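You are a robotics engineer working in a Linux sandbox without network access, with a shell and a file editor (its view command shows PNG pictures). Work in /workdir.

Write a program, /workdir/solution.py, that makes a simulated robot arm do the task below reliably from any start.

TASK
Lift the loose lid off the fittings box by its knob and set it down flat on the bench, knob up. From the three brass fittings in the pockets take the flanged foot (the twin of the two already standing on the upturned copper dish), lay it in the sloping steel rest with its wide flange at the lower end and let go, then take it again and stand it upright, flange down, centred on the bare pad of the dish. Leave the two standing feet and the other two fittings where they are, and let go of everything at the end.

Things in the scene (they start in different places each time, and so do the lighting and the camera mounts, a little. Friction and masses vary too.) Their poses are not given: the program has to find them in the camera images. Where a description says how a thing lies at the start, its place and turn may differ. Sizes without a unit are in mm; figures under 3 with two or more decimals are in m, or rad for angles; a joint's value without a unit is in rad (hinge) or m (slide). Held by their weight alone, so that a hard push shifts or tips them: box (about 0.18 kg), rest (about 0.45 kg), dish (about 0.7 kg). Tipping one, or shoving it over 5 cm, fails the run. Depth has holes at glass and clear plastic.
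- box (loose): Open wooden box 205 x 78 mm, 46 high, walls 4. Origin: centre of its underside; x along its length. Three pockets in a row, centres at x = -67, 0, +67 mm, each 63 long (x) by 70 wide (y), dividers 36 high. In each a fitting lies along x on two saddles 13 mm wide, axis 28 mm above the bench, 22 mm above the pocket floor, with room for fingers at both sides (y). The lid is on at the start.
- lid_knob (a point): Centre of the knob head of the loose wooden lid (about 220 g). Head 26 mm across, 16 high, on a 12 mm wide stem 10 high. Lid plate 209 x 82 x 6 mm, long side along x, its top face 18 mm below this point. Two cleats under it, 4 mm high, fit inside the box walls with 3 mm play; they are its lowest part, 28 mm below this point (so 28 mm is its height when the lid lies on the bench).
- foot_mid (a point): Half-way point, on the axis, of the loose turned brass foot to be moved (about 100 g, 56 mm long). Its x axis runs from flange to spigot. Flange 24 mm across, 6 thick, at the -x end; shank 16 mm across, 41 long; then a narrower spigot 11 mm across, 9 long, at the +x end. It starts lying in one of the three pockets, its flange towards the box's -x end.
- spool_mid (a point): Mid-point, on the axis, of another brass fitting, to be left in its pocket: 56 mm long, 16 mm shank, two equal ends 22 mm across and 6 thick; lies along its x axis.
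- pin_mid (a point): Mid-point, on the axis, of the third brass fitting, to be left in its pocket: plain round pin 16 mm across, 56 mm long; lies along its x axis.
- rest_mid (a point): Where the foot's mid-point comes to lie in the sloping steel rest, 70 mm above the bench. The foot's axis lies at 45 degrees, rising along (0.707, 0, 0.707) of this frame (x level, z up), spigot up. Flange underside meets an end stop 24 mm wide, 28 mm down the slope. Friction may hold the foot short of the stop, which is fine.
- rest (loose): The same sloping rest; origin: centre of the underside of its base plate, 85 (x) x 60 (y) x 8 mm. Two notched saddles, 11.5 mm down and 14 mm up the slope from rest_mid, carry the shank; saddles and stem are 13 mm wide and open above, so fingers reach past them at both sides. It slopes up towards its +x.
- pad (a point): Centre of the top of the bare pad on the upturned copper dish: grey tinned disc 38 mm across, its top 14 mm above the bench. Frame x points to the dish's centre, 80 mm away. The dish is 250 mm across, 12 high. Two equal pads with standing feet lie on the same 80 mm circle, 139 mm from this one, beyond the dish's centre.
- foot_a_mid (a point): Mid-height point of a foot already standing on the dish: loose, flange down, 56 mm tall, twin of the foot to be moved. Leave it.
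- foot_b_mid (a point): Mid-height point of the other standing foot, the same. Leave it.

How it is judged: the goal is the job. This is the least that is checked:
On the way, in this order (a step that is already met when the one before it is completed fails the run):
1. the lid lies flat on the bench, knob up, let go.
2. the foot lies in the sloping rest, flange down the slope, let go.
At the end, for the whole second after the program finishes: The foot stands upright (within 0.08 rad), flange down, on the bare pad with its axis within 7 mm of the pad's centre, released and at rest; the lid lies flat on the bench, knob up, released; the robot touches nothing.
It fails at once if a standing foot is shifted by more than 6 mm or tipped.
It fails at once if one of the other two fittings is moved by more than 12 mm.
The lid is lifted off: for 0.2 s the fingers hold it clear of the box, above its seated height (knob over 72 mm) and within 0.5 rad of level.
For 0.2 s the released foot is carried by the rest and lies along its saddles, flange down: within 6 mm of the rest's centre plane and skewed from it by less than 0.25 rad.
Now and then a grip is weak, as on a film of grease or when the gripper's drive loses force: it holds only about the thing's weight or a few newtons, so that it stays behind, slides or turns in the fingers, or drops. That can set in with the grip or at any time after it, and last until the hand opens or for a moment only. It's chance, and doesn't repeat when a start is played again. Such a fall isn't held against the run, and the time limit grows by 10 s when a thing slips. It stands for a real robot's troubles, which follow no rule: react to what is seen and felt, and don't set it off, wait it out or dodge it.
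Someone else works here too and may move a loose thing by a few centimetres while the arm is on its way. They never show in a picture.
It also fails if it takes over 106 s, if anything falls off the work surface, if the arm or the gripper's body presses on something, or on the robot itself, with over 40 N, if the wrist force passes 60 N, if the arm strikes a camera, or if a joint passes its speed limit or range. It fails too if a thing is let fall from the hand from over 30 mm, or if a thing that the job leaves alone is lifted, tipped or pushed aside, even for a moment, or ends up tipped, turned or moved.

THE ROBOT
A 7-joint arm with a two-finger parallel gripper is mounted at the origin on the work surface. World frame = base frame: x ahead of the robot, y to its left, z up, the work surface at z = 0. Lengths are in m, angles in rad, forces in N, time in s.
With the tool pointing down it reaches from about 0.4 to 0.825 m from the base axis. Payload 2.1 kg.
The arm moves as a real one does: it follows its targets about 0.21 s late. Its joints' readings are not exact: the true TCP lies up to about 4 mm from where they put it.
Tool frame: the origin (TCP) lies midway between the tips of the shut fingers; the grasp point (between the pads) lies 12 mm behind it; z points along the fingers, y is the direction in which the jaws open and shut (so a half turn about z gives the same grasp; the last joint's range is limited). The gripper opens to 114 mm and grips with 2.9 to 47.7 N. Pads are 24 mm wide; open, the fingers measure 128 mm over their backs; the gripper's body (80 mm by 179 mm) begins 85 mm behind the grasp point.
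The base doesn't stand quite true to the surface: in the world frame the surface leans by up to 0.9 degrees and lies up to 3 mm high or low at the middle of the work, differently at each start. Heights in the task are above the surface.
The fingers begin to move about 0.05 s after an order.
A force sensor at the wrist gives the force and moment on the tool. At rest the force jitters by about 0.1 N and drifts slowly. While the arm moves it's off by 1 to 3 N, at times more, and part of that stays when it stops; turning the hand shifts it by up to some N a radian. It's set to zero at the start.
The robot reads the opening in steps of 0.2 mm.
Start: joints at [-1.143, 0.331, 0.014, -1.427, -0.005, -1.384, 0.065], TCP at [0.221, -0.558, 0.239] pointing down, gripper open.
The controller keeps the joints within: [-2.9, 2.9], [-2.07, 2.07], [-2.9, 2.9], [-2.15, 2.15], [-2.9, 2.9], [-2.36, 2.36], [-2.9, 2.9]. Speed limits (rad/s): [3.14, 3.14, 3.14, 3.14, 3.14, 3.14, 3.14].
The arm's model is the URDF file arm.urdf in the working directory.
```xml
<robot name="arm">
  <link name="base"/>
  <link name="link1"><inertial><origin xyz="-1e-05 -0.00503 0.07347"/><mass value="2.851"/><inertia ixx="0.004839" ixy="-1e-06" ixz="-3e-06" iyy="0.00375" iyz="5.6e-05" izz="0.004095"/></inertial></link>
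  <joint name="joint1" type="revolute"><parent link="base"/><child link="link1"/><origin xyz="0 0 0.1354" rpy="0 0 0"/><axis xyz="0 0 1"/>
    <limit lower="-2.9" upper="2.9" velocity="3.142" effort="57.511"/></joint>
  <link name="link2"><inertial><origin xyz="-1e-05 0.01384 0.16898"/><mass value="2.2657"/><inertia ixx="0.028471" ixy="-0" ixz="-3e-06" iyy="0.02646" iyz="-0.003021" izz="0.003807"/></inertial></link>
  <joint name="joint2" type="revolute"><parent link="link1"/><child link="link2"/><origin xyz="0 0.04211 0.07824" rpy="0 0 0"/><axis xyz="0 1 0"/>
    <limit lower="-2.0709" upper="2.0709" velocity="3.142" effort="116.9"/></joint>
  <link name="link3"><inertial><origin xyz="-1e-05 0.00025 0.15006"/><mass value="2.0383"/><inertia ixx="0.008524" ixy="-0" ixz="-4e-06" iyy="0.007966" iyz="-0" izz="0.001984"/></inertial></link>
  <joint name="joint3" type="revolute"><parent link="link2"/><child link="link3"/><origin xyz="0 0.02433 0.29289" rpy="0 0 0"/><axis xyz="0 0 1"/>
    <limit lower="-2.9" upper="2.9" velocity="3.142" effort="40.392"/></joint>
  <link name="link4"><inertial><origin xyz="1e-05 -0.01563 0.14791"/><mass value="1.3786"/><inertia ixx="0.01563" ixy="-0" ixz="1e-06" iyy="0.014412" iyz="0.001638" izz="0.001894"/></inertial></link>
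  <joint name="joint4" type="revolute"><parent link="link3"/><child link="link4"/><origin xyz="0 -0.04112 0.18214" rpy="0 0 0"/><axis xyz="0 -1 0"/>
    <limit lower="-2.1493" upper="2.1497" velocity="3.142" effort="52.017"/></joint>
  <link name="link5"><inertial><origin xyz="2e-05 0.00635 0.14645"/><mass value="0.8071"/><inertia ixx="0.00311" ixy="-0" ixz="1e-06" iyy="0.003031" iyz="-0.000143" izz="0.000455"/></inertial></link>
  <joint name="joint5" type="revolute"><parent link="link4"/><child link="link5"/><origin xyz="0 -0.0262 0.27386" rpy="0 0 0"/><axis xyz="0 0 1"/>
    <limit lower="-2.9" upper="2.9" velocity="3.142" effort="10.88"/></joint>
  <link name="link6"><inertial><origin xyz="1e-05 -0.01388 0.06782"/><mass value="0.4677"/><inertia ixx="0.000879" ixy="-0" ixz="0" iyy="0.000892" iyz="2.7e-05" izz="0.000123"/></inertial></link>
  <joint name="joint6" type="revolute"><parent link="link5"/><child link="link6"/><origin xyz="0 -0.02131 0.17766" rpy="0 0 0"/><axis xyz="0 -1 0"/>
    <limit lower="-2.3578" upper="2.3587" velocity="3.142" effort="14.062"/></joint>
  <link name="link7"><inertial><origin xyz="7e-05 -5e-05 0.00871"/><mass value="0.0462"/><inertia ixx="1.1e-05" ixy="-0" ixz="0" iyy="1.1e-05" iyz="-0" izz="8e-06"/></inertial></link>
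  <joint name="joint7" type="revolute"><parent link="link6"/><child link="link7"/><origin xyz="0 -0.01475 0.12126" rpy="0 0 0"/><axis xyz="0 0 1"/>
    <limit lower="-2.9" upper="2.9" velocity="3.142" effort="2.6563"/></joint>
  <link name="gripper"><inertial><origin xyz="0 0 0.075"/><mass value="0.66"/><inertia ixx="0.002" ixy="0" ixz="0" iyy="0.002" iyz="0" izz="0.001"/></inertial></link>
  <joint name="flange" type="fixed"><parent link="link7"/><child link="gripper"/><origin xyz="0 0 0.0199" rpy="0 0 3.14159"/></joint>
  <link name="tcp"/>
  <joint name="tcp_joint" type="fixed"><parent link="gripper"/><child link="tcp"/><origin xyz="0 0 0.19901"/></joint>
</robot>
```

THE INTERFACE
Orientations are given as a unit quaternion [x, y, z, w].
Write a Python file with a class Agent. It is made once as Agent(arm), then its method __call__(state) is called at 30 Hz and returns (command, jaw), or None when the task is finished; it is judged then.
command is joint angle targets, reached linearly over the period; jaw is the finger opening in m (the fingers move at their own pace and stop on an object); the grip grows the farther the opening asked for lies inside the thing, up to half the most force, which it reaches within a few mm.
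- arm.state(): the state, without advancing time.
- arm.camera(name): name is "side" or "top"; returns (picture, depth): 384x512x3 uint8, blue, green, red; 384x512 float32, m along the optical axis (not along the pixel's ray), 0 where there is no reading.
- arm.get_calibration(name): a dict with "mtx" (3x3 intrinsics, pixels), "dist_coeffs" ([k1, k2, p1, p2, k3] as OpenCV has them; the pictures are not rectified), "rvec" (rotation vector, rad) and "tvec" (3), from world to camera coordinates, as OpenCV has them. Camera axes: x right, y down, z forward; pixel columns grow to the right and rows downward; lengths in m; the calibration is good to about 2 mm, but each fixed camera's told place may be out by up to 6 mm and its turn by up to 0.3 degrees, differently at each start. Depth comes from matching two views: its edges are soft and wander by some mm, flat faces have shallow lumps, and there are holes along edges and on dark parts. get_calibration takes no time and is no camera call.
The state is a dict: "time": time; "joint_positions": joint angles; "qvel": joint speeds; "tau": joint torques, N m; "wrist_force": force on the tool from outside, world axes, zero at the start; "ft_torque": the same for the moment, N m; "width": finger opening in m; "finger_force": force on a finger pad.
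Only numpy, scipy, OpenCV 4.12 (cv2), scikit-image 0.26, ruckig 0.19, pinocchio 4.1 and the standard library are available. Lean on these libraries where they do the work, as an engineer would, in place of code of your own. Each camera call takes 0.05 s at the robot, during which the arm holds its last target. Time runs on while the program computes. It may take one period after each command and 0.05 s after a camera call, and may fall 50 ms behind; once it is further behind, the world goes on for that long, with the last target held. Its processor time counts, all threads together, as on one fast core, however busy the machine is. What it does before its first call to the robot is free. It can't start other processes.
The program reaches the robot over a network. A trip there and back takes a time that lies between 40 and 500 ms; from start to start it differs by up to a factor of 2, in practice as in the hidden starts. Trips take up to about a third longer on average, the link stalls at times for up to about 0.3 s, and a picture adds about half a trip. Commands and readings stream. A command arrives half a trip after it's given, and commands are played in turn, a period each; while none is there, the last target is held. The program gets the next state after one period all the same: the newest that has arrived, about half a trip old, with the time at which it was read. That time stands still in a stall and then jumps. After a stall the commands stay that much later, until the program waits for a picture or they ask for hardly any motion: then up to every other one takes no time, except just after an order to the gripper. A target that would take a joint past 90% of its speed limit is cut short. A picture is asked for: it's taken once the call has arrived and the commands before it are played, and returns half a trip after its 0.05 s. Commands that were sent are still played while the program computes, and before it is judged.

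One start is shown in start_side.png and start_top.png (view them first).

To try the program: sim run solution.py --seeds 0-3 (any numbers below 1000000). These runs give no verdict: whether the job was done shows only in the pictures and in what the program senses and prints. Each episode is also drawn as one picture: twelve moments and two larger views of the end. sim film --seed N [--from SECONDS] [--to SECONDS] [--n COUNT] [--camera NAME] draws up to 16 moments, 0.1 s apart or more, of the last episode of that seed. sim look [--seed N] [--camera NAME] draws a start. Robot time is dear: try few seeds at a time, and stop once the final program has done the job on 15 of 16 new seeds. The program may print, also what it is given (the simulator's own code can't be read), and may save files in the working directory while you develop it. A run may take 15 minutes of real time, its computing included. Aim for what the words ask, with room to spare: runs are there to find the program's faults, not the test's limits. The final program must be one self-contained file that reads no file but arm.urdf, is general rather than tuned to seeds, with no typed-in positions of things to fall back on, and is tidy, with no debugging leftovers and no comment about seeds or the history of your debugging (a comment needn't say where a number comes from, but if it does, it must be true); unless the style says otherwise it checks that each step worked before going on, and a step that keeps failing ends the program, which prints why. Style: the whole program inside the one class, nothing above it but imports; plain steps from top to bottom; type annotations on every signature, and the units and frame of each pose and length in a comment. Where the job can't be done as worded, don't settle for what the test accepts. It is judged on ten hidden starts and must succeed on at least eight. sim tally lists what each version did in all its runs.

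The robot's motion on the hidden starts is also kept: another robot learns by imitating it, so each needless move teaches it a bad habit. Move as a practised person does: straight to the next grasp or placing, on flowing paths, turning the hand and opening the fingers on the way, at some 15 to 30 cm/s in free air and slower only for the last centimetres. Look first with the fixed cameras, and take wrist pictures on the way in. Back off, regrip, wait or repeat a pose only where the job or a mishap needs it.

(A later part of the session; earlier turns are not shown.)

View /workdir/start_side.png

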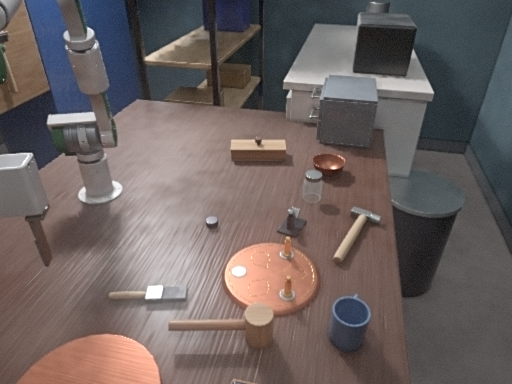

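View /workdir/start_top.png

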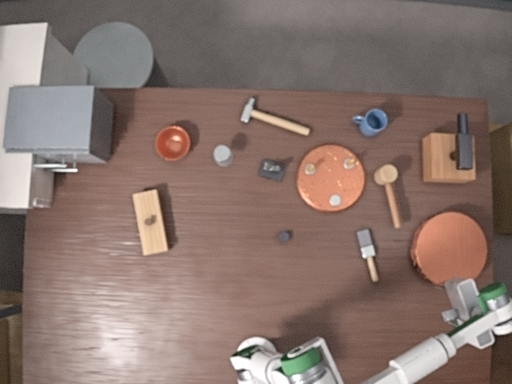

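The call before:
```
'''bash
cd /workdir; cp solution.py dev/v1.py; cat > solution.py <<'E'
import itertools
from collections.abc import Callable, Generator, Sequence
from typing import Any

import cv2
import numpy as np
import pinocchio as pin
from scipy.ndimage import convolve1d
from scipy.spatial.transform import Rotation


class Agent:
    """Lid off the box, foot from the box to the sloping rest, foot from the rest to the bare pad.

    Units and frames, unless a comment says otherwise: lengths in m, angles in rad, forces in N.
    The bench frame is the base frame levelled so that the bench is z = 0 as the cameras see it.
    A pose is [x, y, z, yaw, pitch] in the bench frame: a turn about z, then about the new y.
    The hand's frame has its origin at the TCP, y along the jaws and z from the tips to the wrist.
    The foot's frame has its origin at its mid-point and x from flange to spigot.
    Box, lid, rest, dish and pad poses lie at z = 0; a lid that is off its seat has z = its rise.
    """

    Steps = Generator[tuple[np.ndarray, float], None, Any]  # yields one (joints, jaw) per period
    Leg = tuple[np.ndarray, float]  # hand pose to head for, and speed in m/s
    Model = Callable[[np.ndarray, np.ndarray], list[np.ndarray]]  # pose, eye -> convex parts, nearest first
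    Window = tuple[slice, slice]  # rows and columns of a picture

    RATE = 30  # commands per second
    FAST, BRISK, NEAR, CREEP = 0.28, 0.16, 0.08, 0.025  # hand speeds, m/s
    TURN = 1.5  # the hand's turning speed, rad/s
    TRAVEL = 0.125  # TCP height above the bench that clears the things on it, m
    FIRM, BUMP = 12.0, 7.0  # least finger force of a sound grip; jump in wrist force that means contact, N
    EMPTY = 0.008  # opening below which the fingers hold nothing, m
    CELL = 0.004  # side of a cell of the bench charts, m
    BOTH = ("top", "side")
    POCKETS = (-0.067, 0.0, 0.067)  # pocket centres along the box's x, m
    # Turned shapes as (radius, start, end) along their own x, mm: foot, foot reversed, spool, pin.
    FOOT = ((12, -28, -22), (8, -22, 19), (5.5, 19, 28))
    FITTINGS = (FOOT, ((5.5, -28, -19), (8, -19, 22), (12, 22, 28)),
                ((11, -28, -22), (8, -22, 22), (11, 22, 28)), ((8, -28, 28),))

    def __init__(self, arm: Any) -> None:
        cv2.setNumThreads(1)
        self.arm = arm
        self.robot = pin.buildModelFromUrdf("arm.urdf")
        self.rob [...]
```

        poses = np.array([self.pose] + [pose for pose, _ in legs])
        hops = np.diff(poses, axis=0)
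        spans = np.maximum(np.linalg.norm(hops[:, :3], axis=1) / [speed for _, speed in legs],
                           np.linalg.norm(hops[:, 3:], axis=1) / self.TURN)
        ticks = np.r_[0, np.cumsum(spans + 1e-6)] * self.RATE
        path = np.column_stack([np.interp(np.arange(-6, ticks[-1] + 7), ticks, column) for column in poses.T])
        blend = np.hanning(15)
        usual = self.state["wrist_force"]
        for pose in convolve1d(path, blend / blend.sum(), axis=0, mode="nearest")[1:]:
            yield self.command(pose)
            lost = self.holding and self.state["width"] < self.EMPTY
            weak = lifting and self.state["finger_force"] < self.FIRM and np.linalg.norm((pose - poses[0])[:2]) < 0.02
            if lost or weak:
                yield from self.brake()
                return "lost" if self.state["width"] < self.EMPTY else "weak"
            jump = self.state["wrist_force"] - usual
            usual = usual + 0.05 * jump
            arriving = legs[-1][1] <= self.NEAR and np.linalg.norm(self.measured() - poses[-1, :3]) < 0.045
            if arriving and jump[2] > 0 and np.linalg.norm(jump) > self.BUMP:
                self.pose = np.r_[self.measured(), pose[3:]]
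                yield from self.hold(0.5)
                return "bump"
        return None

    def brake(self) -> Steps:
        """Come smoothly to a stop and wait for the arm to follow."""
        stride = self.stride
        for share in np.linspace(0.85, 0, 6):
            yield self.command(self.pose + share * stride)
        yield from self.settle(self.pose, 0.004)

    def settle(self, goal: np.ndarray, within: float) -> Steps:
        """Wait until the TCP is `within` m of its command or stalls; return its distance from pose `goal`, m."""
        until = self.state["time"] + 1.5
        earliest, moved, last = self.state["time"] + 0.7, self.state["time"], self.measured()
        while np.linalg.norm(self.measured() - self.pose[:3]) > within and self.state["time"] < until:
            yield self.command(self.pose)
            if np.linalg.norm(self.measured() - last) > 0.0004:
                moved, last = self.state["time"], self.measured()
            elif self.state["time"] > max(earliest, moved + 0.35):
                break
        return float(np.linalg.norm(self.measured() - goal[:3]))

    def hold(self, seconds: float) -> Steps:
        for _ in range(round(seconds * self.RATE)):
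            yield self.command(self.pose)

    def stand_clear(self, place: np.ndarray, side: int) -> Steps:
        """Swing the empty hand to the left (1) or right (-1) of `place` (x, y, ...) and look."""
        self.holding, self.jaw = False, max(self.jaw, 0.04)
        azimuth = np.clip(np.arctan2(place[1], place[0]) + 0.6 * side, -0.9, 1.45)
        yaw = np.clip(self.pose[3], azimuth - 2.2, azimuth + 2.2)
        clear = np.array([0.5 * np.cos(azimuth), 0.5 * np.sin(azimuth), 0.16, yaw, 0.0])
        yield from self.move(*self.rise(self.TRAVEL, self.pose), (clear, self.FAST))
        yield from self.look()

    def command(self, pose: np.ndarray) -> tuple[np.ndarray, float]:
        """Joint targets and jaw opening for a hand pose."""
        self.fresh = False  # whether the last pictures still show the present
        self.stride, self.pose, self.joints = pose - self.pose, pose, self.solve(pose, self.joints)
        return self.joints, self.jaw

    def solve(self, pose: np.ndarray, joints: np.ndarray) -> np.ndarray:
        """Inverse kinematics for a hand pose, from `joints`; the third joint stays, which keeps the elbow up."""
        goal, joints, used = self.frame(pose), joints.copy(), [0, 1, 3, 4, 5, 6]
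        for _ in range(4):
            hand = self.hand_frame(joints)
            error = np.array([goal[:3, 3] - hand[:3, 3], pin.log3(goal[:3, :3] @ hand[:3, :3].T)]) @ self.base[:3, :3]
            jacobian = pin.computeFrameJacobian(
                self.robot, self.robot_data, joints, self.tcp, pin.LOCAL_WORLD_ALIGNED)[:, used]
            joints[used] += np.linalg.solve(jacobian.T @ jacobian + 1e-4 * np.eye(6), jacobian.T @ error.ravel())
        return joints

    def hand_frame(self, joints: np.ndarray) -> np.ndarray:
        """The hand's frame (4x4) in the bench frame."""
        pin.framesForwardKinematics(self.robot, self.robot_data, joints)
        return self.base @ self.robot_data.oMf[self.tcp].homogeneous @ np.diag([1.0, -1, -1, 1])

    def measured(self) -> np.ndarray:
        """Where the joints' readings put the TCP, bench frame."""
        return self.hand_frame(self.state["joint_positions"])[:3, 3]

    # ------------------------------------------------------------------ looking

    def look(self) -> Steps:
        """Let the arm catch up, then take both pictures."""
        yield from self.hold(0.25)
        self.take_pictures()

    def confirm(self, label: str, model: Model, pose: np.ndarray, least: float = 0.004) -> Steps:
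        """Return a thing's pose in the last look; if the hand hides it, rise and look once more."""
        found, seen = self.find_again(model, pose, least)
        if not seen:
            yield from self.move((self.raised(self.pose, 0.08), self.FAST))
            yield from self.look()
            found, seen = self.find_again(model, pose, least)
        if not seen:
            raise RuntimeError(f"the {label} is no longer to be seen")
        if np.linalg.norm(found[:2] - pose[:2]) > 0.008:
            self.say(f"the {label} has moved by {np.linalg.norm(found[:2] - pose[:2]) * 1000:.0f} mm")
        return found

    def find_again(self, model: Model, pose: np.ndarray, least: float = 0.004) -> tuple[np.ndarray, bool]:
        """A thing's pose near `pose`, and whether it shows. Shifts under `least` m are put down to the poorer view."""
        turn, covers = 0.15 * (model != self.pad_model), self.hand_covers()
        found, score = self.search(model, [pose + [0, 0, 0, yaw, 0] for yaw in {-turn, 0.0, turn}],
                                   self.grid(0.06), covers=covers)
        if score < 0.35:
            return pose, False
        found = self.fit(model, found, [0.01, 0.01, 0, turn, 0], covers=covers)
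        moved = np.linalg.norm(found[:2] - pose[:2]) > least or abs(found[3] - pose[3]) > 0.08
        return found if moved else pose, True

    def hand_covers(self) -> list[np.ndarray]:
        """Convex parts (bench frame) of the hand, and of the foot in it, that may hide things."""
        hand, eye = self.hand_frame(self.state["joint_positions"]), self.cams["side"]["pose"][:3, 3]
        covers = self.finger_model(hand, eye) + self.placed(hand, [self.block((-26, 26), (-90, 90), (105, 200))])
        return covers + self.placed(hand, self.foot_model(self.held, eye) if self.holding else [])

    def sight_hand(self, within: float, trust: float) -> None:
        """Find the hand `within` m of where the joints put it, and move the base by the share `trust` of that."""
        def model(shift: np.ndarray, eye: np.ndarray) -> list[np.ndarray]:
            return [part + shift[:3] for part in parts[tuple(eye)]]

        parts = {tuple(cam["pose"][:3, 3]): self.hand_model(self.hand_frame(cam["joints"]), cam["pose"][:3, 3])
                 for cam in self.cams.values()}
        wrist = self.placed(self.hand_frame(self.state["joint_positions"]), [self.drum(24, (199, 340))])
        shift, _ = self.search(model, [np.zeros(5)], self.grid(within, within * 2 / 3, within / 6), covers=wrist)
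        shift = self.fit(model, shift, [0.01, 0.01, 0.01, 0, 0], covers=wrist)
        self.say(f"DBG hand {(shift[:3] * 1000).round(1)} {_:.2f}")
        if np.abs(shift).max() < within + 0.004:
            self.base[:3, 3] += trust * shift[:3]
            self.pose = self.pose + trust * shift

    def detect(self) -> tuple[np.ndarray, np.ndarray, np.ndarray, np.ndarray]:
        """Rough poses of lid, rest, bare pad and dish from the top camera."""
        yaws = np.radians(np.arange(-90, 90, 10))
        chart = self.chart(0.052)
        plates = [self.oblong(0.209, 0.082, yaw, 0.12) for yaw in yaws]
        lid = self.match(yaws, (chart["light"], plates), (chart["height"].clip(0, 0.06), plates))
        chart = self.chart(0.01)
        warmth, height = chart["warmth"], chart["height"].clip(0, 0.07)
        rest = self.match(yaws, (-warmth, [self.oblong(0.085, 0.06, yaw, 0.056) for yaw in yaws]),
                          (height, [self.oblong(0.056, 0.022, yaw, 0.056) for yaw in yaws]))
        disc = [cv2.circle(np.zeros((71, 71), np.float32), (35, 35), round(0.12 / self.CELL), 1, -1)]
        dish = self.match([0.0], (warmth, disc), (height, disc))
        ring = np.abs(np.linalg.norm(self.cells - dish[:3], axis=2) - 0.08) < 0.012
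        pad = np.r_[self.cells[ring][cv2.GaussianBlur(warmth, (0, 0), 2.5)[ring].argmin()], 0, 0]
        return lid, rest, pad, dish

    def map_bench(self) -> None:
        """Chart how high things stand (m) and what is yellow before anything is moved."""
        self.heights = np.abs(cv2.blur(self.chart(0.0)["height"], (3, 3))) - 0.003
        points = self.cloud("side")
        raised = cv2.erode((cv2.medianBlur(points[..., 2], 5) > 0.009).astype(np.uint8), np.ones((2, 2)))
        points = points[raised > 0]
        index = np.round((points[:, 1::-1] - self.cells[0, 0, 1::-1]) / self.CELL).astype(int)
        inside = ((index >= 0) & (index < self.heights.shape)).all(1)
        np.maximum.at(self.heights, tuple(index[inside].T), points[inside, 2])
        self.first_yellow = cv2.dilate(cv2.GaussianBlur(self.chart(0.025)["yellow"], (0, 0), 1), np.ones((3, 3)))
        self.first_yellow[self.within(self.box, self.cells, 0.13, 0.07)] = 0

    def spot_lid(self) -> tuple[np.ndarray, float]:
        """Pose of a dropped lid, taken at its knob, and its tilt in rad."""
        def model(pose: np.ndarray, eye: np.ndarray) -> list[np.ndarray]:
            return self.lid_model(pose, eye)[:2]

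        chart, yaws = self.chart(0.03), self.box[3] + np.radians(np.arange(-90, 90, 10))
        plates = [self.oblong(0.209, 0.082, yaw, 0.12) for yaw in yaws]
        lid = self.match(yaws, (chart["light"], plates), (chart["yellow"].clip(0, 10), plates))
        points = self.cloud("top").reshape(-1, 3)
        points = points[self.within(lid, points, 0.085, 0.026) & ~self.within(lid, points, 0.025, 0.026)]
        if len(points) < 100 or np.linalg.norm(lid[:2] - self.box[:2]) > 0.4:
            raise RuntimeError("the lid is nowhere to be seen")
        plane = np.linalg.lstsq(np.c_[points[:, :2] - lid[:2], np.ones(len(points))], points[:, 2], rcond=None)[0]
        lid[2] = plane[2] - 0.052
        lid, _ = self.search(model, [lid], self.grid(0.016), ["top"])
        lid = self.fit(model, lid, [0.01, 0.01, 0, 0.2, 0], ["top"])
        lid[:2] -= 0.018 * plane[:2]
        return lid, float(np.arctan(np.linalg.norm(plane[:2])))

    def spot_foot(self, near: np.ndarray, radius: float) -> np.ndarray | None:
        """Pose of new brass within `radius` m of point `near`; if it lies loose, its yaw may be half a turn out."""
        chart = self.chart(0.025)
        eye = self.cams["top"]["pose"][:3, 3]
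        brass = cv2.GaussianBlur(chart["yellow"], (0, 0), 1) - np.maximum(self.first_yellow, np.median(chart["yellow"]))
        in_box, pocket = self.within(self.box, self.cells, 0.115, 0.05), self.in_pocket()
        brass[in_box] -= 4.0  # the wood is a little yellow itself
        brass[in_box & ~self.within(pocket, self.cells, 0.031, 0.05)] = 0
        brass[self.within(self.lid, self.cells, 0.12, 0.056)] = 0
        brass[cv2.dilate((chart["height"] > 0.1).astype(np.uint8), np.ones((3, 3))) > 0] = 0
        brass[np.linalg.norm(self.cells[..., :2] - near[:2], axis=2) > radius] = 0
        for turn in (-1, 1):  # the two standing feet
            other = (self.pad - self.dish)[:2] @ [1, 1j] * np.exp(2j * np.pi / 3 * turn) + self.dish[:2] @ [1, 1j]
            brass[np.abs(self.cells[..., :2] @ [1, 1j] - other) < 0.04] = 0
        peak = np.unravel_index(cv2.GaussianBlur(brass, (0, 0), 1.5).argmax(), brass.shape)
        if brass[peak] < 3.0:
            return None
        blobs = cv2.connectedComponents((brass > 0.45 * brass[peak]).astype(np.uint8))[1]
        blob = self.cells[blobs == blobs[peak]] + [0, 0, 0.025]
        spreads, axes = np.linalg.eigh(np.cov(blob[:, :2].T, bias=True))
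        yaw, ray = np.arctan2(axes[1, 1], axes[0, 1]), blob.mean(0) - eye
        on_rest, on_saddles, standing = (eye + ray * (height - eye[2]) / ray[2] for height in (0.072, 0.03, 0.05))
        self.say(f"DBG blob {brass[peak]:.1f} {np.sqrt(spreads).round(4) * 1000} {(self.seen_from(self.rest, on_rest) * 1000).round(1)}")
        if self.within(self.rest, on_rest, 0.016, 0.007):
            return self.off_slope(0, 0.0005)
        if self.within(pocket, on_saddles, 0.012, 0.005) and abs(np.sin(yaw - pocket[3])) < 0.2:
            return pocket
        floor = (0.014 if np.linalg.norm(standing[:2] - self.pad[:2]) < 0.025 else
                 0.012 if np.linalg.norm(standing[:2] - self.dish[:2]) < 0.125 else
                 0.008 if self.within(self.rest, standing, 0.042, 0.03) else
                 0.006 if self.within(self.box, standing, 0.1, 0.037) else 0.0)
        if spreads[1] > 0.0105 ** 2:
            return np.r_[eye + ray * (floor + 0.01 - eye[2]) / ray[2], yaw, 0.1]
        return self.spot_standing(standing[:2], floor)

    def spot_standing(self, place: np.ndarray, floor: float) -> np.ndarray:
        """Pose of a foot that stands near `place` (x, y) on height `floor`, from the side camera."""
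        def model(pose: np.ndarray, eye: np.ndarray) -> list[np.ndarray]:
            return self.foot_model(pose, eye) + self.pad_model(self.pad, eye) * (floor > 0.013)

        foot = np.r_[place, floor + 0.028, 0, -np.pi / 2]
        foot, _ = self.search(self.foot_model, [foot], self.grid(0.006, step=0.001), ["side"])
        foot = self.fit(model, foot, [0.005, 0.005, 0, 0, 0], ["side"], self.hand_covers())
        return self.upright(foot[:2], floor, np.array([0, 0, 0.012, 0, -1.13]))

    def lying_poses(self, foot: np.ndarray) -> list[np.ndarray]:
        """The two ways round that a loose foot near pose `foot` may lie, the likelier first."""
        poses, misfits = [], []
        for turn in (0, np.pi):
            pose, _ = self.search(self.foot_model, [foot + [0, 0, 0, turn, 0]], self.grid(0.008, step=0.001))
            poses.append(self.fit(self.foot_model, pose, [0.004, 0.004, 0, 0.15, 0]))
            misfits.append(self.shape_misfits(poses[-1])[0])
        return [poses[index] for index in np.argsort(misfits)]

    def rank_pockets(self) -> list[tuple[float, float, float]]:
        """Guesses at the foot as (misfit, pocket's x in the box in m, yaw in the box), the likeliest first."""
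        misfits = [self.shape_misfits(self.shifted(self.box, pocket, 0.028)) for pocket in self.POCKETS]
        guesses = []
        for index, pocket in enumerate(self.POCKETS):
            one, other = {0, 1, 2} - {index}
            others = min(misfits[one][2] + misfits[other][3], misfits[one][3] + misfits[other][2])
            guesses += [(misfits[index][way] + others, pocket, way * np.pi) for way in (0, 1)]
        self.say(f"DBG pockets {[(round(g[0], 2), g[1], round(g[2])) for g in sorted(guesses)[:3]]}")
        return sorted(guesses)

    def shape_misfits(self, middle: np.ndarray) -> list[float]:
        """How badly each of FITTINGS, lying at pose `middle`, explains the top picture.

        The shine across a fitting, the shadow along it and the floor behind it are all left free.
        Lengths here are in mm in the fitting's frame.
        """
        def tents(values: np.ndarray, span: float, count: int) -> np.ndarray:
            knots = np.linspace(-span, span, count)
            return (1 - np.abs(values[..., None] - knots) / (knots[1] - knots[0])).clip(0)

        def as_pixels(layers: np.ndarray) -> np.ndarray:
            small = cv2.resize(layers.astype(np.float32), grey.shape[::-1], interpolation=cv2.INTER_AREA)
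            return cv2.GaussianBlur(small, (0, 0), 0.7)[used]

        cam, frame = self.cams["top"], self.frame(middle)
        window = self.window("top", self.placed(frame, [self.block((-28, 28), (-12, 12), (0,))]))
        grey = cam["plain"][window][..., 0].clip(5) / 100
        eye = self.seen_from(middle, cam["pose"][:3, 3]) * 1000
        rays = cv2.resize(cam["rays"][window], None, fx=3, fy=3) @ cam["pose"][:3, :3].T @ frame[:3, :3]
        lean_x, lean_y = rays[..., 0] / rays[..., 2], rays[..., 1] / rays[..., 2]
        x, y = eye[0] - eye[2] * lean_x, (eye[1] - eye[2] * lean_y) / np.hypot(1, lean_y)
        top_x = x + 8 * lean_x
        used = ((np.abs(top_x) < 30) & (np.abs(y) < 18))[1::3, 1::3]
        along, across = x[1::3, 1::3][used], y[1::3, 1::3][used]
        light, weight = grey[used] ** 2.2, grey[used] ** -1.2
        floor = (tents(along, 30, 3)[:, :, None] * tents(across, 20, 3)[:, None]).reshape(len(light), -1)
        walls, shadow = as_pixels(np.dstack([top_x < -31.5, top_x > 31.5])), tents(along, 30, 4)
        misfits = []
        for shape in self.FITTINGS:
            side = np.full(x.shape, 9.0)  # where a ray meets the fitting: -1 to 1 across it
            for radius, low, high in sorted(shape):
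                hit_x = x + lean_x * np.sqrt((radius ** 2 - y ** 2).clip(0))
                hit = (np.abs(y) < radius) & (hit_x > low) & (hit_x < high)
                side[hit] = y[hit] / radius
            strips = as_pixels(tents(side, 1, 5) * (np.abs(side) < 1)[..., None])
            behind, gain = np.c_[floor * (1 - strips.sum(1))[:, None], walls], np.ones(len(light))
            for _ in range(3):
                design = np.c_[strips * gain[:, None], behind] * weight[:, None]
                brass = strips @ np.linalg.lstsq(design, light * weight, rcond=1e-4)[0][:5]
                design = np.r_[np.c_[shadow * brass[:, None], behind] * weight[:, None], 0.5 * np.eye(4, 15)]
                target = np.r_[(light - brass) * weight, np.zeros(4)]
                terms = np.linalg.lstsq(design, target, rcond=1e-4)[0]
                gain = 1 + shadow @ terms[:4]
            misfits.append(float(np.log(np.mean((target - design @ terms) ** 2))))
        return misfits

    # ------------------------------------------------------------------ cameras

    @staticmethod
    def set_up_camera(calibration: dict[str, np.ndarray]) -> dict[str, Any]:
        """Lens, pose (4x4, in the base frame until it is levelled), pixel rays and undistortion maps."""
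        lens = calibration["mtx"]
        to_camera = pin.SE3(cv2.Rodrigues(calibration["rvec"])[0], np.ravel(calibration["tvec"]))
        rows, columns = np.mgrid[:384, :512]
        rays = np.dstack([columns, rows, np.ones_like(rows)]) @ np.linalg.inv(lens).T
        maps = cv2.initUndistortRectifyMap(lens, calibration["dist_coeffs"], None, lens, (512, 384), cv2.CV_32FC1)
        return {"lens": lens, "pose": to_camera.inverse().homogeneous, "rays": rays.astype(np.float32),
                "maps": maps, "scale": 1.0}

    def take_pictures(self) -> None:
        """Store undistorted pictures as YCrCb, both plain and in near-linear light, where edges keep their place."""
        for name, cam in self.cams.items():
            picture, depth = self.arm.camera(name)
            self.state = self.arm.state()
            picture = cv2.remap(picture, *cam["maps"], cv2.INTER_CUBIC).astype(np.float32)
            cam["plain"] = cv2.cvtColor(picture, cv2.COLOR_BGR2YCrCb)
            cam["linear"] = cv2.cvtColor(picture ** 2 / 255, cv2.COLOR_BGR2YCrCb)
            cam["linear"][..., 0] = cv2.GaussianBlur(cam["linear"][..., 0], (0, 0), 0.5)
            cam["depth"] = cv2.remap(depth, *cam["maps"], cv2.INTER_NEAREST)
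            cam["joints"] = self.state["joint_positions"]
        self.fresh = True

    def project(self, name: str, points: np.ndarray) -> np.ndarray:
        """Pixels (column, row) of bench-frame points."""
        cam = self.cams[name]
        local = (points - cam["pose"][:3, 3]) @ (cam["pose"][:3, :3] @ cam["lens"].T)
        return local[..., :2] / local[..., 2:]

    def cloud(self, name: str) -> np.ndarray:
        """The bench-frame point of each pixel; zero where there is no depth."""
        cam = self.cams[name]
        points = cv2.transform(cam["rays"] * (cam["depth"] * cam["scale"])[..., None], cam["pose"][:3])
        points[cam["depth"] == 0] = 0
        return points

    def level(self, name: str) -> np.ndarray:
        """Move a camera so that it sees the bare bench at z = 0; return that move (4x4)."""
        points, middle = self.cloud(name), np.array([0.55, 0.0, 0.0])  # middle of the arm's reach, base frame
        across = np.dstack([points[..., :2] - middle[:2], np.ones(points.shape[:2])])
        bare = area = (np.abs(points - middle) < (0.32, 0.6, 0.035)).all(2)
        for limit in (0.016, 0.008, 0.005, 0.005):
            plane = np.linalg.lstsq(across[bare][::5], points[bare][::5, 2], rcond=None)[0]
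            height = (points[..., 2] - across @ plane).clip(-0.02, 0.02)
            things = cv2.dilate((cv2.blur(height, (9, 9)) > limit).astype(np.uint8), np.ones((7, 7)))
            bare = area & (things == 0) & (np.abs(height) < 0.015)
        levelling = np.eye(4)
        levelling[:3, :3] = Rotation.align_vectors([0, 0, 1], [-plane[0], -plane[1], 1])[0].as_matrix()
        levelling[:3, 3] = middle - levelling[:3, :3] @ (middle + [0, 0, plane[2]])
        self.cams[name]["pose"] = levelling @ self.cams[name]["pose"]
        return levelling

    def register(self, name: str, seen: np.ndarray, agreed: np.ndarray) -> None:
        """Shift, turn and scale a camera over the bench so that the poses `seen` by it fall on `agreed`."""
        factor, shift = np.polyfit(seen[:, :2] @ [1, 1j], agreed[:, :2] @ [1, 1j], 1)
        cam = self.cams[name]
        cam["scale"] = float(abs(factor))
        cam["pose"][:3, 3] *= cam["scale"]
        cam["pose"] = self.frame(np.array([shift.real, shift.imag, 0, np.angle(factor), 0])) @ cam["pose"]

    @property
    def cells(self) -> np.ndarray:
        """Centres (bench frame, z = 0) of the chart cells, which span the arm's reach."""
        x, y = np.meshgrid(np.arange(0.1, 1.0, self.CELL), np.arange(-0.8, 0.8, self.CELL))
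        return np.dstack([x, y, np.zeros(x.shape)])

    def chart(self, height: float) -> dict[str, np.ndarray]:
        """The top picture laid onto the cells at `height` m: three measures of colour, and the seen height in m."""
        pixels = self.project("top", self.cells + [0, 0, height]).astype(np.float32)
        layers = np.dstack([self.cams["top"]["plain"], cv2.medianBlur(self.cloud("top")[..., 2], 3)])
        light, red, blue, seen = cv2.split(cv2.remap(layers, pixels, None, cv2.INTER_LINEAR))
        return {"light": light, "warmth": red - blue, "yellow": -blue - 0.75 * red, "height": seen}

    # ------------------------------------------------------------------ fitting models to pictures

    def match(self, yaws: Sequence[float], *patterns: tuple[np.ndarray, Sequence[np.ndarray]]) -> np.ndarray:
        """Pose within the arm's reach at which all charts best match their templates (one for each yaw)."""
        border = len(patterns[0][1][0]) // 2
        cells = self.cells[border:-border, border:-border]
        reach = np.linalg.norm(cells, axis=2)
        scores = np.repeat([1.0 * ((reach > 0.3) & (reach < 0.86) & (np.abs(cells[..., 1]) < 0.66))], len(yaws), 0)
        for chart, templates in patterns:
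            scores *= [cv2.matchTemplate(chart, cv2.GaussianBlur(template, (0, 0), 0.8), cv2.TM_CCOEFF_NORMED).clip(0)
                       for template in templates]
        turn, row, column = np.unravel_index(scores.argmax(), scores.shape)
        return np.r_[cells[row, column], yaws[turn], 0]

    def search(self, model: Model, poses: Sequence[np.ndarray], shifts: np.ndarray, names: Sequence[str] = BOTH,
               covers: Sequence[np.ndarray] = ()) -> tuple[np.ndarray, float]:
        """Of all `poses` moved by all `shifts` (bench frame), the one that explains most of the pictures (0 to 1)."""
        best, found = 0.0, poses[0]
        for pose in poses:
            views = [self.explained(name, model(pose, self.cams[name]["pose"][:3, 3]), shifts, covers)
                     for name in names]
            scores = sum(share * score for share, score in views) / (sum(share for share, _ in views) + 1e-9)
            if scores.max() > best:
                best, found = scores.max(), pose + np.r_[shifts[scores.argmax()], 0, 0]
        return found, best

    def explained(self, name: str, parts: Sequence[np.ndarray], shifts: np.ndarray,
                  covers: Sequence[np.ndarray]) -> tuple[float, np.ndarray]:
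        """The share of the parts that is in view, and for each shift the share of the contrast that they explain."""
        def correlate(image: np.ndarray, kernel: np.ndarray) -> np.ndarray:
            return cv2.matchTemplate(image, kernel, cv2.TM_CCORR)

        window = self.window(name, parts)
        layers = self.draw(name, parts, window)
        used = self.in_view(name, parts, window, layers, covers)
        share = (1 - layers[used][:, -1]).sum() / ((1 - layers[..., -1]).sum() + 1e-9)
        if share < 0.2:
            return 0.0, np.zeros(len(shifts))
        centre = np.vstack(parts).mean(0)
        moves = self.project(name, centre + shifts) - self.project(name, centre)
        margin = int(np.abs(moves).max()) + 2
        rows, columns = (np.arange(span.start - margin, span.stop + margin) for span in window)
        picture = self.cams[name]["plain"].take(rows, 0, mode="clip").take(columns, 1, mode="clip")
        channels = cv2.split((picture - picture.mean((0, 1))) * np.float32([1, 2.5, 2.5]))
        values, axes = np.linalg.eigh(layers[used].T @ layers[used] + 0.005 * np.eye(layers.shape[2]))
        basis = cv2.split(((layers * used[..., None]) @ (axes / np.sqrt(values))).astype(np.float32))
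        mask = used.astype(np.float32)
        flat = sum(correlate(channel, mask) ** 2 for channel in channels) / mask.sum()
        total = correlate(sum(channel ** 2 for channel in channels), mask)
        modelled = sum(correlate(channel, layer) ** 2 for channel in channels for layer in basis)
        score = (modelled - flat) / (total - flat + 30 * mask.sum())
        return share, cv2.remap(score, (moves + margin)[None].astype(np.float32), None, cv2.INTER_LINEAR)[0]

    def fit(self, model: Model, start: np.ndarray, spread: Sequence[float], names: Sequence[str] = BOTH,
            covers: Sequence[np.ndarray] = ()) -> np.ndarray:
        """Refine pose `start` to a fraction of a pixel; `spread` is its doubt per entry (m, rad), 0 to keep it."""
        pose, free = np.array(start, float), np.flatnonzero(spread)
        prior = np.diag(np.array(spread)[free] ** -2.0)
        for _ in range(8):
            normal, pull = prior.copy(), prior @ (start - pose)[free]
            for name in names:
                eye = self.cams[name]["pose"][:3, 3]
                parts = model(pose, eye)
                window = self.window(name, parts)
                layers = self.draw(name, parts, window)
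                used = self.in_view(name, parts, window, layers, covers)
                if used.sum() < 30:
                    continue
                shares = layers[used]
                unmix = np.linalg.solve(shares.T @ shares + 0.05 * np.eye(shares.shape[1]), shares.T)
                colours, misfit = self.paint(self.cams[name]["linear"][window], layers, used, unmix)
                slopes = np.stack([
                    np.einsum("nk,nkc->nc", self.draw(name, model(pose + nudge, eye), window)[used] - shares, colours)
                    / nudge.sum() for nudge in np.diag([3e-4, 3e-4, 3e-4, 5e-3, 5e-3])[free]], 2)
                slopes -= np.tensordot(shares, np.tensordot(unmix, slopes, 1), 1)
                edge = misfit[shares.max(1) < 0.9]
                whiten = np.linalg.inv(np.linalg.cholesky(edge.T @ edge / (len(edge) + 1) + np.eye(3)))
                misfit, slopes = misfit @ whiten.T, (whiten @ slopes).reshape(-1, len(free))
                weighted = slopes.T * np.repeat(1 / (8 + 1.3 * (misfit ** 2).sum(1)), 3)
                normal += weighted @ slopes
                pull += weighted @ misfit.ravel()
            step = np.linalg.solve(normal, pull)
            pose[free] += 1.3 * step
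            if step @ normal @ step < 0.1:
                break
        return pose

    @staticmethod
    def paint(picture: np.ndarray, layers: np.ndarray, used: np.ndarray,
              unmix: np.ndarray) -> tuple[np.ndarray, np.ndarray]:
        """Give each layer the gently varying colour that suits the picture; return colours and misfit by pixel."""
        mean = picture[used].mean(0)
        colours = unmix @ (picture[used] - mean) + mean
        left = np.dstack([picture - layers @ colours, np.ones(used.shape)]).astype(np.float32)
        shading = np.stack([cv2.GaussianBlur(left * ((layer > 0.85) & used)[..., None], (0, 0), 3)[used]
                            for layer in cv2.split(layers)], 1)
        colours = colours + shading[..., :3] / (shading[..., 3:] + 0.02)
        return colours, picture[used] - np.einsum("nk,nkc->nc", layers[used], colours)

    def window(self, name: str, parts: Sequence[np.ndarray]) -> Window:
        """The patch of a picture around bench-frame parts."""
        pixels = self.project(name, np.vstack(parts))
        low = (pixels.min(0) - 6).clip(0, (510, 382)).astype(int)
        high = (pixels.max(0) + 8).clip(2, (512, 384)).astype(int)
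        return np.s_[low[1]:high[1], low[0]:high[0]]

    def fill(self, name: str, part: np.ndarray, window: Window) -> np.ndarray:
        """How much of each pixel a convex bench-frame part covers."""
        corners = cv2.convexHull(self.project(name, part).astype(np.float32))[:, 0]
        sides = np.roll(corners, -1, 0) - corners
        sides /= np.linalg.norm(sides, axis=1, keepdims=True) + 1e-9
        rows, columns = (index.astype(np.float32) for index in np.ogrid[window])
        (x, y), (along_x, along_y) = corners.T[..., None, None], sides.T[..., None, None]
        return ((along_x * (rows - y) - along_y * (columns - x)).min(0) + 0.5).clip(0, 1)

    def draw(self, name: str, parts: Sequence[np.ndarray], window: Window) -> np.ndarray:
        """One layer for each part and a last one for the background, blurred as the camera does."""
        layers, uncovered = [], 1.0
        for part in parts:
            layers.append(uncovered * self.fill(name, part, window))
            uncovered = uncovered - layers[-1]
        return cv2.GaussianBlur(np.dstack(layers + [uncovered]), (0, 0), 0.95)

    def in_view(self, name: str, parts: Sequence[np.ndarray], window: Window, layers: np.ndarray,
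                covers: Sequence[np.ndarray]) -> np.ndarray:
        """Pixels on or next to the parts that neither `covers` nor anything nearer the camera hides."""
        cam = self.cams[name]
        nearest = ((np.vstack(parts) - cam["pose"][:3, 3]) @ cam["pose"][:3, 2]).min()
        nearer = (cam["depth"][window] > 0) & (cam["depth"][window] < nearest - 0.03)
        hidden = cv2.morphologyEx(nearer.astype(np.uint8), cv2.MORPH_OPEN, np.ones((2, 2)))
        for cover in covers:
            hidden[self.fill(name, cover, window) > 0.5] = 1
        near = cv2.dilate((layers[..., -1] < 0.5).astype(np.uint8), np.ones((9, 9)))
        return (near > 0) & (cv2.dilate(hidden, np.ones((5, 5))) == 0)

    # ------------------------------------------------------------------ models
    # Sizes are in mm in each thing's own frame. The parts come back as corner points in m in the bench
    # frame, nearest first as seen from the camera position `eye` (m, bench frame).

    def lid_model(self, pose: np.ndarray, eye: np.ndarray) -> list[np.ndarray]:
        """Knob, plate and the box under it."""
        return self.placed(self.frame(pose), [self.drum(13, (64, 76)), self.block((-104.5, 104.5), (-41, 41), (52,)),
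                                              self.block((-104, 104), (-40, 40), (0, 52))])

    def box_model(self, pose: np.ndarray, eye: np.ndarray) -> list[np.ndarray]:
        """Row of fittings, opening, rim and walls."""
        return self.placed(self.frame(pose), [
            self.block((-97, 97), (-6, 6), (34,)), self.block((-98.5, 98.5), (-35, 35), (46,)),
            self.block((-102.5, 102.5), (-39, 39), (46,)), self.block((-102.5, 102.5), (-39, 39), (0, 46))])

    def rest_model(self, pose: np.ndarray, eye: np.ndarray) -> list[np.ndarray]:
        """Saddles, stem, end stop and base plate."""
        saddles, stop = self.placed(self.frame(np.array([0, 0, 0.07, 0, -np.pi / 4])), [
            self.block((-15, 17), (-6.5, 6.5), (-16, -5)), self.block((-32, -28), (-12, 12), (-20, 7))])
        return self.placed(self.frame(pose), [
            saddles, self.block((23,), (-6.5, 6.5), (8, 58)), self.block((2, 23), (-6.5, 6.5), (8, 55)), stop,
            self.block((-42.5, 42.5), (-30, 30), (8,)), self.block((-42.5, 42.5), (-30, 30), (0, 8))])

    def pad_model(self, pose: np.ndarray, eye: np.ndarray) -> list[np.ndarray]:
        return self.placed(self.frame(pose), [self.drum(19, (14,))])

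    def foot_model(self, pose: np.ndarray, eye: np.ndarray) -> list[np.ndarray]:
        """Spigot, shank, flange, and the face of the flange that shows."""
        flange, shank, spigot = (self.drum(radius, ends)[:, ::-1] for radius, *ends in self.FOOT)
        underside, shoulder = np.split(flange, 2)
        spigot_first = self.seen_from(pose, eye)[0] > 0
        return self.placed(self.frame(pose),
                           [spigot, shank, shoulder, flange] if spigot_first else [underside, flange, shank, spigot])

    def finger_model(self, hand: np.ndarray, eye: np.ndarray) -> list[np.ndarray]:
        """The two fingers of a hand with frame `hand` (4x4, bench frame)."""
        half, near = self.state["width"] * 500, np.copysign(1, (eye - hand[:3, 3]) @ hand[:3, 1])
        return self.placed(hand, [np.vstack([self.block((-12, 12), (side * (half + 1), side * (half + 7)), (0,)),
                                             self.block((-12, 12), (side * (half + 2), side * (half + 11)), (105,))])
                                  for side in (near, -near)])

    def hand_model(self, hand: np.ndarray, eye: np.ndarray) -> list[np.ndarray]:
        """The faces that show of the gripper's rounded body, its slides and fingers; `hand` as for the fingers."""
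        def slab(inset: float, z: Sequence[float]) -> np.ndarray:
            corners = (10 - inset) * np.array([(1, 0), (0.74, 0.74), (0, 1)]) + (15, 79.5)
            return np.vstack([self.block((-x, x), (-y, y), z) for x, y in corners])

        view, half = (eye - hand[:3, 3]) @ hand[:3, :3] * 1000, self.state["width"] * 500
        parts = [slab(6, (199,)), slab(0, (199,))] if view[2] > 220 else [slab(1, (117,))] if view[2] < 97 else []
        if abs(view[0]) > 45:
            parts.append(self.block((np.sign(view[0]) * 25,), (-84.5, 84.5), (117, 199)))
        parts += [slab(0, (117, 199)), self.block((-20, 20), (-half - 32, half + 32), (103, 117))]
        return self.placed(hand, parts) + self.finger_model(hand, eye)

    # ------------------------------------------------------------------ geometry

    @staticmethod
    def frame(pose: np.ndarray) -> np.ndarray:
        """A pose as a 4x4 matrix."""
        matrix = np.eye(4)
        matrix[:3, :3], matrix[:3, 3] = pin.rpy.rpyToMatrix(0.0, float(pose[4]), float(pose[3])), pose[:3]
        return matrix

    @staticmethod
    def raised(pose: np.ndarray, height: float) -> np.ndarray:
        """A pose moved `height` m up the bench frame's z."""
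        return pose + [0, 0, height, 0, 0]

    def shifted(self, pose: np.ndarray, x: float = 0.0, z: float = 0.0) -> np.ndarray:
        """A pose moved along its own x and z, m."""
        return np.r_[self.frame(pose)[:3] @ [x, 0, z, 1], pose[3:]]

    def seen_from(self, pose: np.ndarray, points: np.ndarray) -> np.ndarray:
        """Bench-frame points in the frame of a pose."""
        return (points - pose[:3]) @ self.frame(pose)[:3, :3]

    def within(self, pose: np.ndarray, points: np.ndarray, x: float, y: float) -> np.ndarray:
        """Which bench-frame points lie within +-x and +-y m of a pose, in its frame."""
        return (np.abs(self.seen_from(pose, points)[..., :2]) < (x, y)).all(-1)

    @staticmethod
    def placed(frame: np.ndarray, parts: Sequence[np.ndarray]) -> list[np.ndarray]:
        """Parts given in a frame (4x4), taken out of it."""
        return [part @ frame[:3, :3].T + frame[:3, 3] for part in parts]

    @staticmethod
    def block(x: Sequence[float], y: Sequence[float], z: Sequence[float]) -> np.ndarray:
        """Corners, in m, of a block with bounds in mm."""
        return np.array(list(itertools.product(x, y, z))) / 1000

    @staticmethod
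    def drum(radius: float, z: Sequence[float]) -> np.ndarray:
        """Rim points, in m, of a cylinder about z with radius and ends in mm."""
        rim = radius * np.exp(2j * np.pi * np.arange(14) / 14)
        return np.vstack([np.column_stack([rim.real, rim.imag, np.full(14, level)]) for level in z]) / 1000

    @staticmethod
    def grid(radius: float, height: float = 0.0, step: float = 0.002) -> np.ndarray:
        """Shifts of up to `radius` m sideways and `height` m up or down, `step` m apart."""
        across, up = (np.arange(-span, span + step / 2, step) for span in (radius, height))
        return np.stack(np.meshgrid(across, across, up), -1).reshape(-1, 3)

    def oblong(self, length: float, width: float, yaw: float, radius: float) -> np.ndarray:
        """Chart template, `radius` m to each side, of a rectangle with sides in m turned by `yaw`."""
        ticks = np.arange(-round(radius / self.CELL), round(radius / self.CELL) + 1) * self.CELL
        cells = (ticks + 1j * ticks[:, None]) * np.exp(-1j * yaw)
        return ((np.abs(cells.real) < length / 2) & (np.abs(cells.imag) < width / 2)).astype(np.float32)
E
python - <<'E'
t=open('solution.py').read()
a=t.index("    @property\n    def cells"); b=t.index("    def chart(")
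t=t[:a]+t[b:]
t=t.replace("        self.base = np.eye(4)  #","""        x, y = np.meshgrid(np.arange(0.1, 1.0, self.CELL), np.arange(-0.8, 0.8, self.CELL))
        self.cells = np.dstack([x, y, np.zeros(x.shape)])  # chart cells over the arm's reach, m, bench frame
        self.base = np.eye(4)  #""")
t=t.replace("    def lay_in_rest(self, foot: np.ndarray) -> Steps:\n        \"\"\"Carry the foot from pose `foot` into","    def lay_in_rest(self) -> Steps:\n        \"\"\"Carry the foot into").replace("self.lay_in_rest(foot)","self.lay_in_rest()")
t=t.replace("back = -np.copysign(0.035, -self.pose[4])","back = np.copysign(0.035, self.pose[4])")
t=t.replace("""        yaws = np.radians(np.arange(-90, 90, 10))
        chart = self.chart(0.052)""","""        chart, yaws = self.chart(0.052), np.radians(np.arange(-90, 90, 10))""")
open('solution.py','w').write(t)
t=open('dev/off.py').read()
t=t.replace("a.cams[n]['state']=L[k]['st_'+n]","a.cams[n]['joints']=L[k]['st_'+n]['joint_positions']")
open('dev/off.py','w').write(t)
E
export OMP_NUM_THREADS=1; cat > dev/t.py <<'E'
from off import *
s0=Agent.search
def srch(s,*a,**k):
    r=s0(s,*a,**k); SC.append(round(r[1],2).item() if hasattr(r[1],'item') else r[1]); return r
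Agent.search=srch
for i in range(20):
    SC=[]; a=start(i); t=time.process_time(); a.survey(); t=time.process_time()-t
    print(i,a.lid,a.rest,a.pad,SC,[round(s0(a,a.rest_model,[a.rest+[0,0,0,y,0]],a.grid(.016))[1],2).item() for y in(0,np.pi)],round(t,2))
for i in range(4):
    a,L,d=episode(f'b{i}'); a.lid=a.lid_spot(); a.pocket,a.way=(0,-.067,-.067,.067)[i],0; SC=[]
    for k,m,p in((1,a.lid_model,'box'),(2,a.box_model,'box'),(3,a.box_model,'box'),(4,a.rest_model,'rest'),(6,a.pad_model,'pad')):
        at(a,L,k); setattr(a,p,a.find_again(m,getattr(a,p))[0])
    print(SC)
    for k in(5,7):
        at(a,L,k); t=time.process_time(); f=a.spot_foot(a.measured(),.15); print(i,k,f,None if f is None or k==5 else (f-a.pad)[:2]*1000,round(time.process_time()-t,2))
    print('box',a.spot_foot(a.box,.15),'lid',a.spot_lid(),a.lid)
E
python dev/t.py
```

```text
0 [ 0.432  0.287  0.    -0.045  0.   ] [ 0.486 -0.092  0.     4.234  0.   ] [ 0.45  -0.367  0.     0.     0.   ] [0.7300000190734863, 0.7799999713897705, 0.7200000286102295, 0.7400000095367432, 0.75, 0.7799999713897705, 0.8399999737739563, 0.8899999856948853, 0.8500000238418579] [0.7900000214576721, 0.5600000023841858] 0.3
1 [ 0.575  0.268  0.    -0.107  0.   ] [ 0.648  0.084  0.    -1.132  0.   ] [ 0.485 -0.376  0.     0.     0.   ] [0.7599999904632568, 0.7900000214576721, 0.8399999737739563, 0.550000011920929, 0.5099999904632568, 0.7400000095367432, 0.6299999952316284, 0.8600000143051147, 0.8799999952316284] [0.6299999952316284, 0.46000000834465027] 0.29
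2 [ 0.609  0.324  0.    -0.141  0.   ] [ 0.575 -0.068  0.     4.368  0.   ] [ 0.62  -0.302  0.     0.     0.   ] [0.800000011920929, 0.8299999833106995, 0.800000011920929, 0.699999988079071, 0.7699999809265137, 0.699999988079071, 0.7799999713897705, 0.800000011920929, 0.8299999833106995] [0.7599999904632568, 0.5099999904632568] 0.28
3 [0.409 0.304 0.    0.021 0.   ] [ 0.623  0.091  0.    -0.923  0.   ] [ 0.399 -0.278  0.     0.     0.   ] [0.8100000023841858, 0.8299999833106995, 0.800000011920929, 0.6700000166893005, 0.7599999904632568, 0.6800000071525574, 0.7400000095367432, 0.8600000143051147, 0.7699999809265137] [0.7400000095367432, 0.47999998927116394] 0.29
4 [ 0.543  0.39   0.    -0.138  0.   ] [ 0.64  -0.011  0.    -1.332  0.   ] [ 0.494 -0.309  0.     0.     0.   ] [0.7699999809265137, 0.800000011920929, 0.800000011920929, 0.6100000143051147, 0.7200000286102295, 0.699999988079071, 0.7799999713897705, 0.8700000047683716, 0.8199999928474426] [0.7300000190734863, 0.5199999809265137] 0.31
5 [ 0.448  0.289  0.    -0.042  0.   ] [0.584 0.011 0.    4.375 0.   ] [ 0.58  -0.339  0.     0.     0.   ] [0.7900000214576721, 0.8100000023841858, 0.8500000238418579, 0.6499999761581421, 0.5899999737739563, 0.7599999904632568, 0.7799999713897705, 0.8700000047683716, 0.7300000190734863] [0.6800000071525574, 0.5899999737739563] 0.3
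6 [ 0.623  0.218  0.    -0.322  0.   ] [ 0.632 -0.069  0.     4.592  0.   ] [ 0.463 -0.349  0.     0.     0.   ] [0.8500000238418579, 0.8899999856948853, 0.8700000047683716, 0.6899999976158142, 0.7300000190734863, 0.8100000023841858, 0.75, 0.8700000047683716, 0.8199999928474426] [0.7900000214576721, 0.6899999976158142] 0.31
7 [ 0.471  0.25   0.    -0.101  0.   ] [0.573 0.13  0.    4.695 0.   ] [ 0.511 -0.201  0.     0.     0.   ] [0.7099999785423279, 0.7200000286102295, 0.7400000095367432, 0.5799999833106995, 0.5699999928474426, 0.6800000071525574, 0.699999988079071, 0.8600000143051147, 0.5699999928474426] [0.6700000166893005, 0.5] 0.3
8 [0.508 0.384 0.    0.087 0.   ] [ 0.572 -0.081  0.    -1.455  0.   ] [ 0.515 -0.354  0.     0.     0.   ] [0.7200000286102295, 0.6700000166893005, 0.7799999713897705, 0.7900000214576721, 0.8199999928474426, 0.8100000023841858, 0.8700000047683716, 0.8899999856948853, 0.8799999952316284] [0.8299999833106995, 0.6600000262260437] 0.3
9 [ 0.586  0.202  0.    -0.222  0.   ] [0.623 0.024 0.    4.604 0.   ] [ 0.455 -0.214  0.     0.     0.   ] [0.7099999785423279, 0.8100000023841858, 0.8100000023841858, 0.4699999988079071, 0.7599999904632568, 0.5199999809265137, 0.6100000143051147, 0.8299999833106995, 0.7699999809265137] [0.6600000262260437, 0.46000000834465027] 0.3
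10 [ 0.617  0.368  0.    -0.119  0.   ] [ 0.597  0.054  0.    -1.294  0.   ] [ 0.43  -0.142  0.     0.     0.   ] [0.7900000214576721, 0.8199999928474426, 0.7900000214576721, 0.6399999856948853, 0.5799999833106995, 0.7799999713897705, 0.7799999713897705, 0.8799999952316284, 0.7200000286102295] [0.7099999785423279, 0.5400000214576721] 0.29
11 [ 0.431  0.209  0.    -0.404  0.   ] [ 0.471  0.056  0.    -1.359  0.   ] [ 0.387 -0.199  0.     0.     0.   ] [0.7699999809265137, 0.8100000023841858, 0.8299999833106995, 0.5, 0.7099999785423279, 0.5, 0.6600000262260437, 0.8899999856948853, 0.75] [0.6200000047683716, 0.4399999976158142] 0.3
12 [ 0.542  0.447  0.    -0.174  0.   ] [ 0.655  0.026  0.    -1.42   0.   ] [ 0.64  -0.211  0.     0.     0.   ] [0.8299999833106995, 0.8799999952316284, 0.800000011920929, 0.6899999976158142, 0.6899999976158142, 0.75, 0.7900000214576721, 0.8700000047683716, 0.8100000023841858] [0.75, 0.5299999713897705] 0.3
13 [ 0.52   0.217  0.    -0.288  0.   ] [ 0.71   0.11   0.    -1.198  0.   ] [ 0.481 -0.253  0.     0.     0.   ] [0.7400000095367432, 0.800000011920929, 0.8399999737739563, 0.47999998927116394, 0.5600000023841858, 0.6299999952316284, 0.5799999833106995, 0.8700000047683716, 0.8500000238418579] [0.6100000143051147, 0.44999998807907104] 0.29
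14 [0.593 0.373 0.    0.102 0.   ] [0.5   0.13  0.    4.774 0.   ] [ 0.552 -0.177  0.     0.     0.   ] [0.7599999904632568, 0.7599999904632568, 0.8399999737739563, 0.6000000238418579, 0.5799999833106995, 0.7599999904632568, 0.7300000190734863, 0.8600000143051147, 0.7900000214576721] [0.7300000190734863, 0.5899999737739563] 0.31
15 [ 0.479  0.418  0.    -0.061  0.   ] [ 0.639  0.113  0.    -1.605  0.   ] [ 0.591 -0.234  0.     0.     0.   ] [0.8100000023841858, 0.8199999928474426, 0.8299999833106995, 0.6399999856948853, 0.5600000023841858, 0.8500000238418579, 0.8199999928474426, 0.8700000047683716, 0.8299999833106995] [0.75, 0.6100000143051147] 0.32
16 [ 0.466  0.263  0.    -0.089  0.   ] [ 0.585  0.101  0.    -0.981  0.   ] [ 0.586 -0.272  0.     0.     0.   ] [0.7200000286102295, 0.699999988079071, 0.7799999713897705, 0.6499999761581421, 0.5899999737739563, 0.7599999904632568, 0.699999988079071, 0.8700000047683716, 0.7699999809265137] [0.6899999976158142, 0.5899999737739563] 0.32
17 [ 0.487  0.311  0.    -0.004  0.   ] [ 0.465 -0.079  0.     4.184  0.   ] [ 0.437 -0.387  0.     0.     0.   ] [0.8500000238418579, 0.8399999737739563, 0.8700000047683716, 0.7799999713897705, 0.7799999713897705, 0.8100000023841858, 0.8299999833106995, 0.8700000047683716, 0.8299999833106995] [0.8100000023841858, 0.5199999809265137] 0.3
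18 [0.48  0.39  0.    0.063 0.   ] [0.646 0.103 0.    4.431 0.   ] [ 0.523 -0.329  0.     0.     0.   ] [0.7799999713897705, 0.7799999713897705, 0.800000011920929, 0.6399999856948853, 0.6299999952316284, 0.7099999785423279, 0.8100000023841858, 0.8799999952316284, 0.800000011920929] [0.6800000071525574, 0.5] 0.31
19 [ 0.504  0.343  0.    -0.268  0.   ] [0.47  0.053 0.    4.314 0.   ] [ 0.585 -0.28   0.     0.     0.   ] [0.699999988079071, 0.6899999976158142, 0.7699999809265137, 0.6399999856948853, 0.6399999856948853, 0.7400000095367432, 0.800000011920929, 0.8700000047683716, 0.8500000238418579] [0.7200000286102295, 0.5099999904632568] 0.32
[0.7799999713897705, 0.5299999713897705, 0.6299999952316284, 0.7799999713897705, 0.83]
 22.6 s  DBG blob 11.8 [ 6.3 11.3] [-9.2 -2.7 72. ]
0 5 [ 0.486 -0.092  0.07   4.234 -0.785] None 0.02
 33.1 s  DBG blob 9.8 [5.4 7.5] [257.6  93.2  72. ]
0 7 [ 0.451 -0.375  0.042 -1.702 -1.571] [ 0.954 -7.626] 0.03
box None lid (array([ 0.432,  0.422, -0.041, -0.043,  0.   ]), 0.028611878726242938) [ 0.432  0.42  -0.042 -0.045  0.   ]
[0.8399999737739563, 0.5600000023841858, 0.5099999904632568, 0.6100000143051147, 0.24]
1 5 None None 0.01
1 7 None None 0.01
box None lid (array([ 0.574,  0.406, -0.043, -0.106,  0.   ]), 0.08848054836222295) [ 0.576  0.404 -0.042 -0.107  0.   ]
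[0.8100000023841858, 0.5, 0.6100000143051147, 0.699999988079071, 0.79]
 21.2 s  DBG blob 10.9 [ 6.3 11.1] [-9.  -1.7 72. ]
2 5 [ 0.592 -0.078  0.07   4.362 -0.785] None 0.02
 30.9 s  DBG blob 8.0 [5.8 8.1] [198.1  98.4  72. ]
2 7 [ 0.622 -0.309  0.042 -1.638 -1.571] [ 1.66  -6.405] 0.03
box None lid (array([ 0.584,  0.469, -0.041, -0.144,  0.   ]), 0.05892890361538064) [ 0.58   0.468 -0.042 -0.141  0.   ]
[0.8299999833106995, 0.49000000953674316, 0.6200000047683716, 0.6800000071525574, 0.8]
 21.7 s  DBG blob 7.0 [ 7.  11.8] [-5.4  0.6 72. ]
3 5 [ 0.611  0.111  0.07  -0.934 -0.785] None 0.02
 30.4 s  DBG blob 7.2 [5.  6.8] [ 182.5 -396.1   72. ]
3 7 [ 0.401 -0.282  0.042 -2.415 -1.571] [ 1.169 -3.892] 0.03
box None lid (array([ 0.376,  0.44 , -0.039,  0.019,  0.   ]), 0.10672649753274868) [ 0.38   0.436 -0.042  0.021  0.   ]
```

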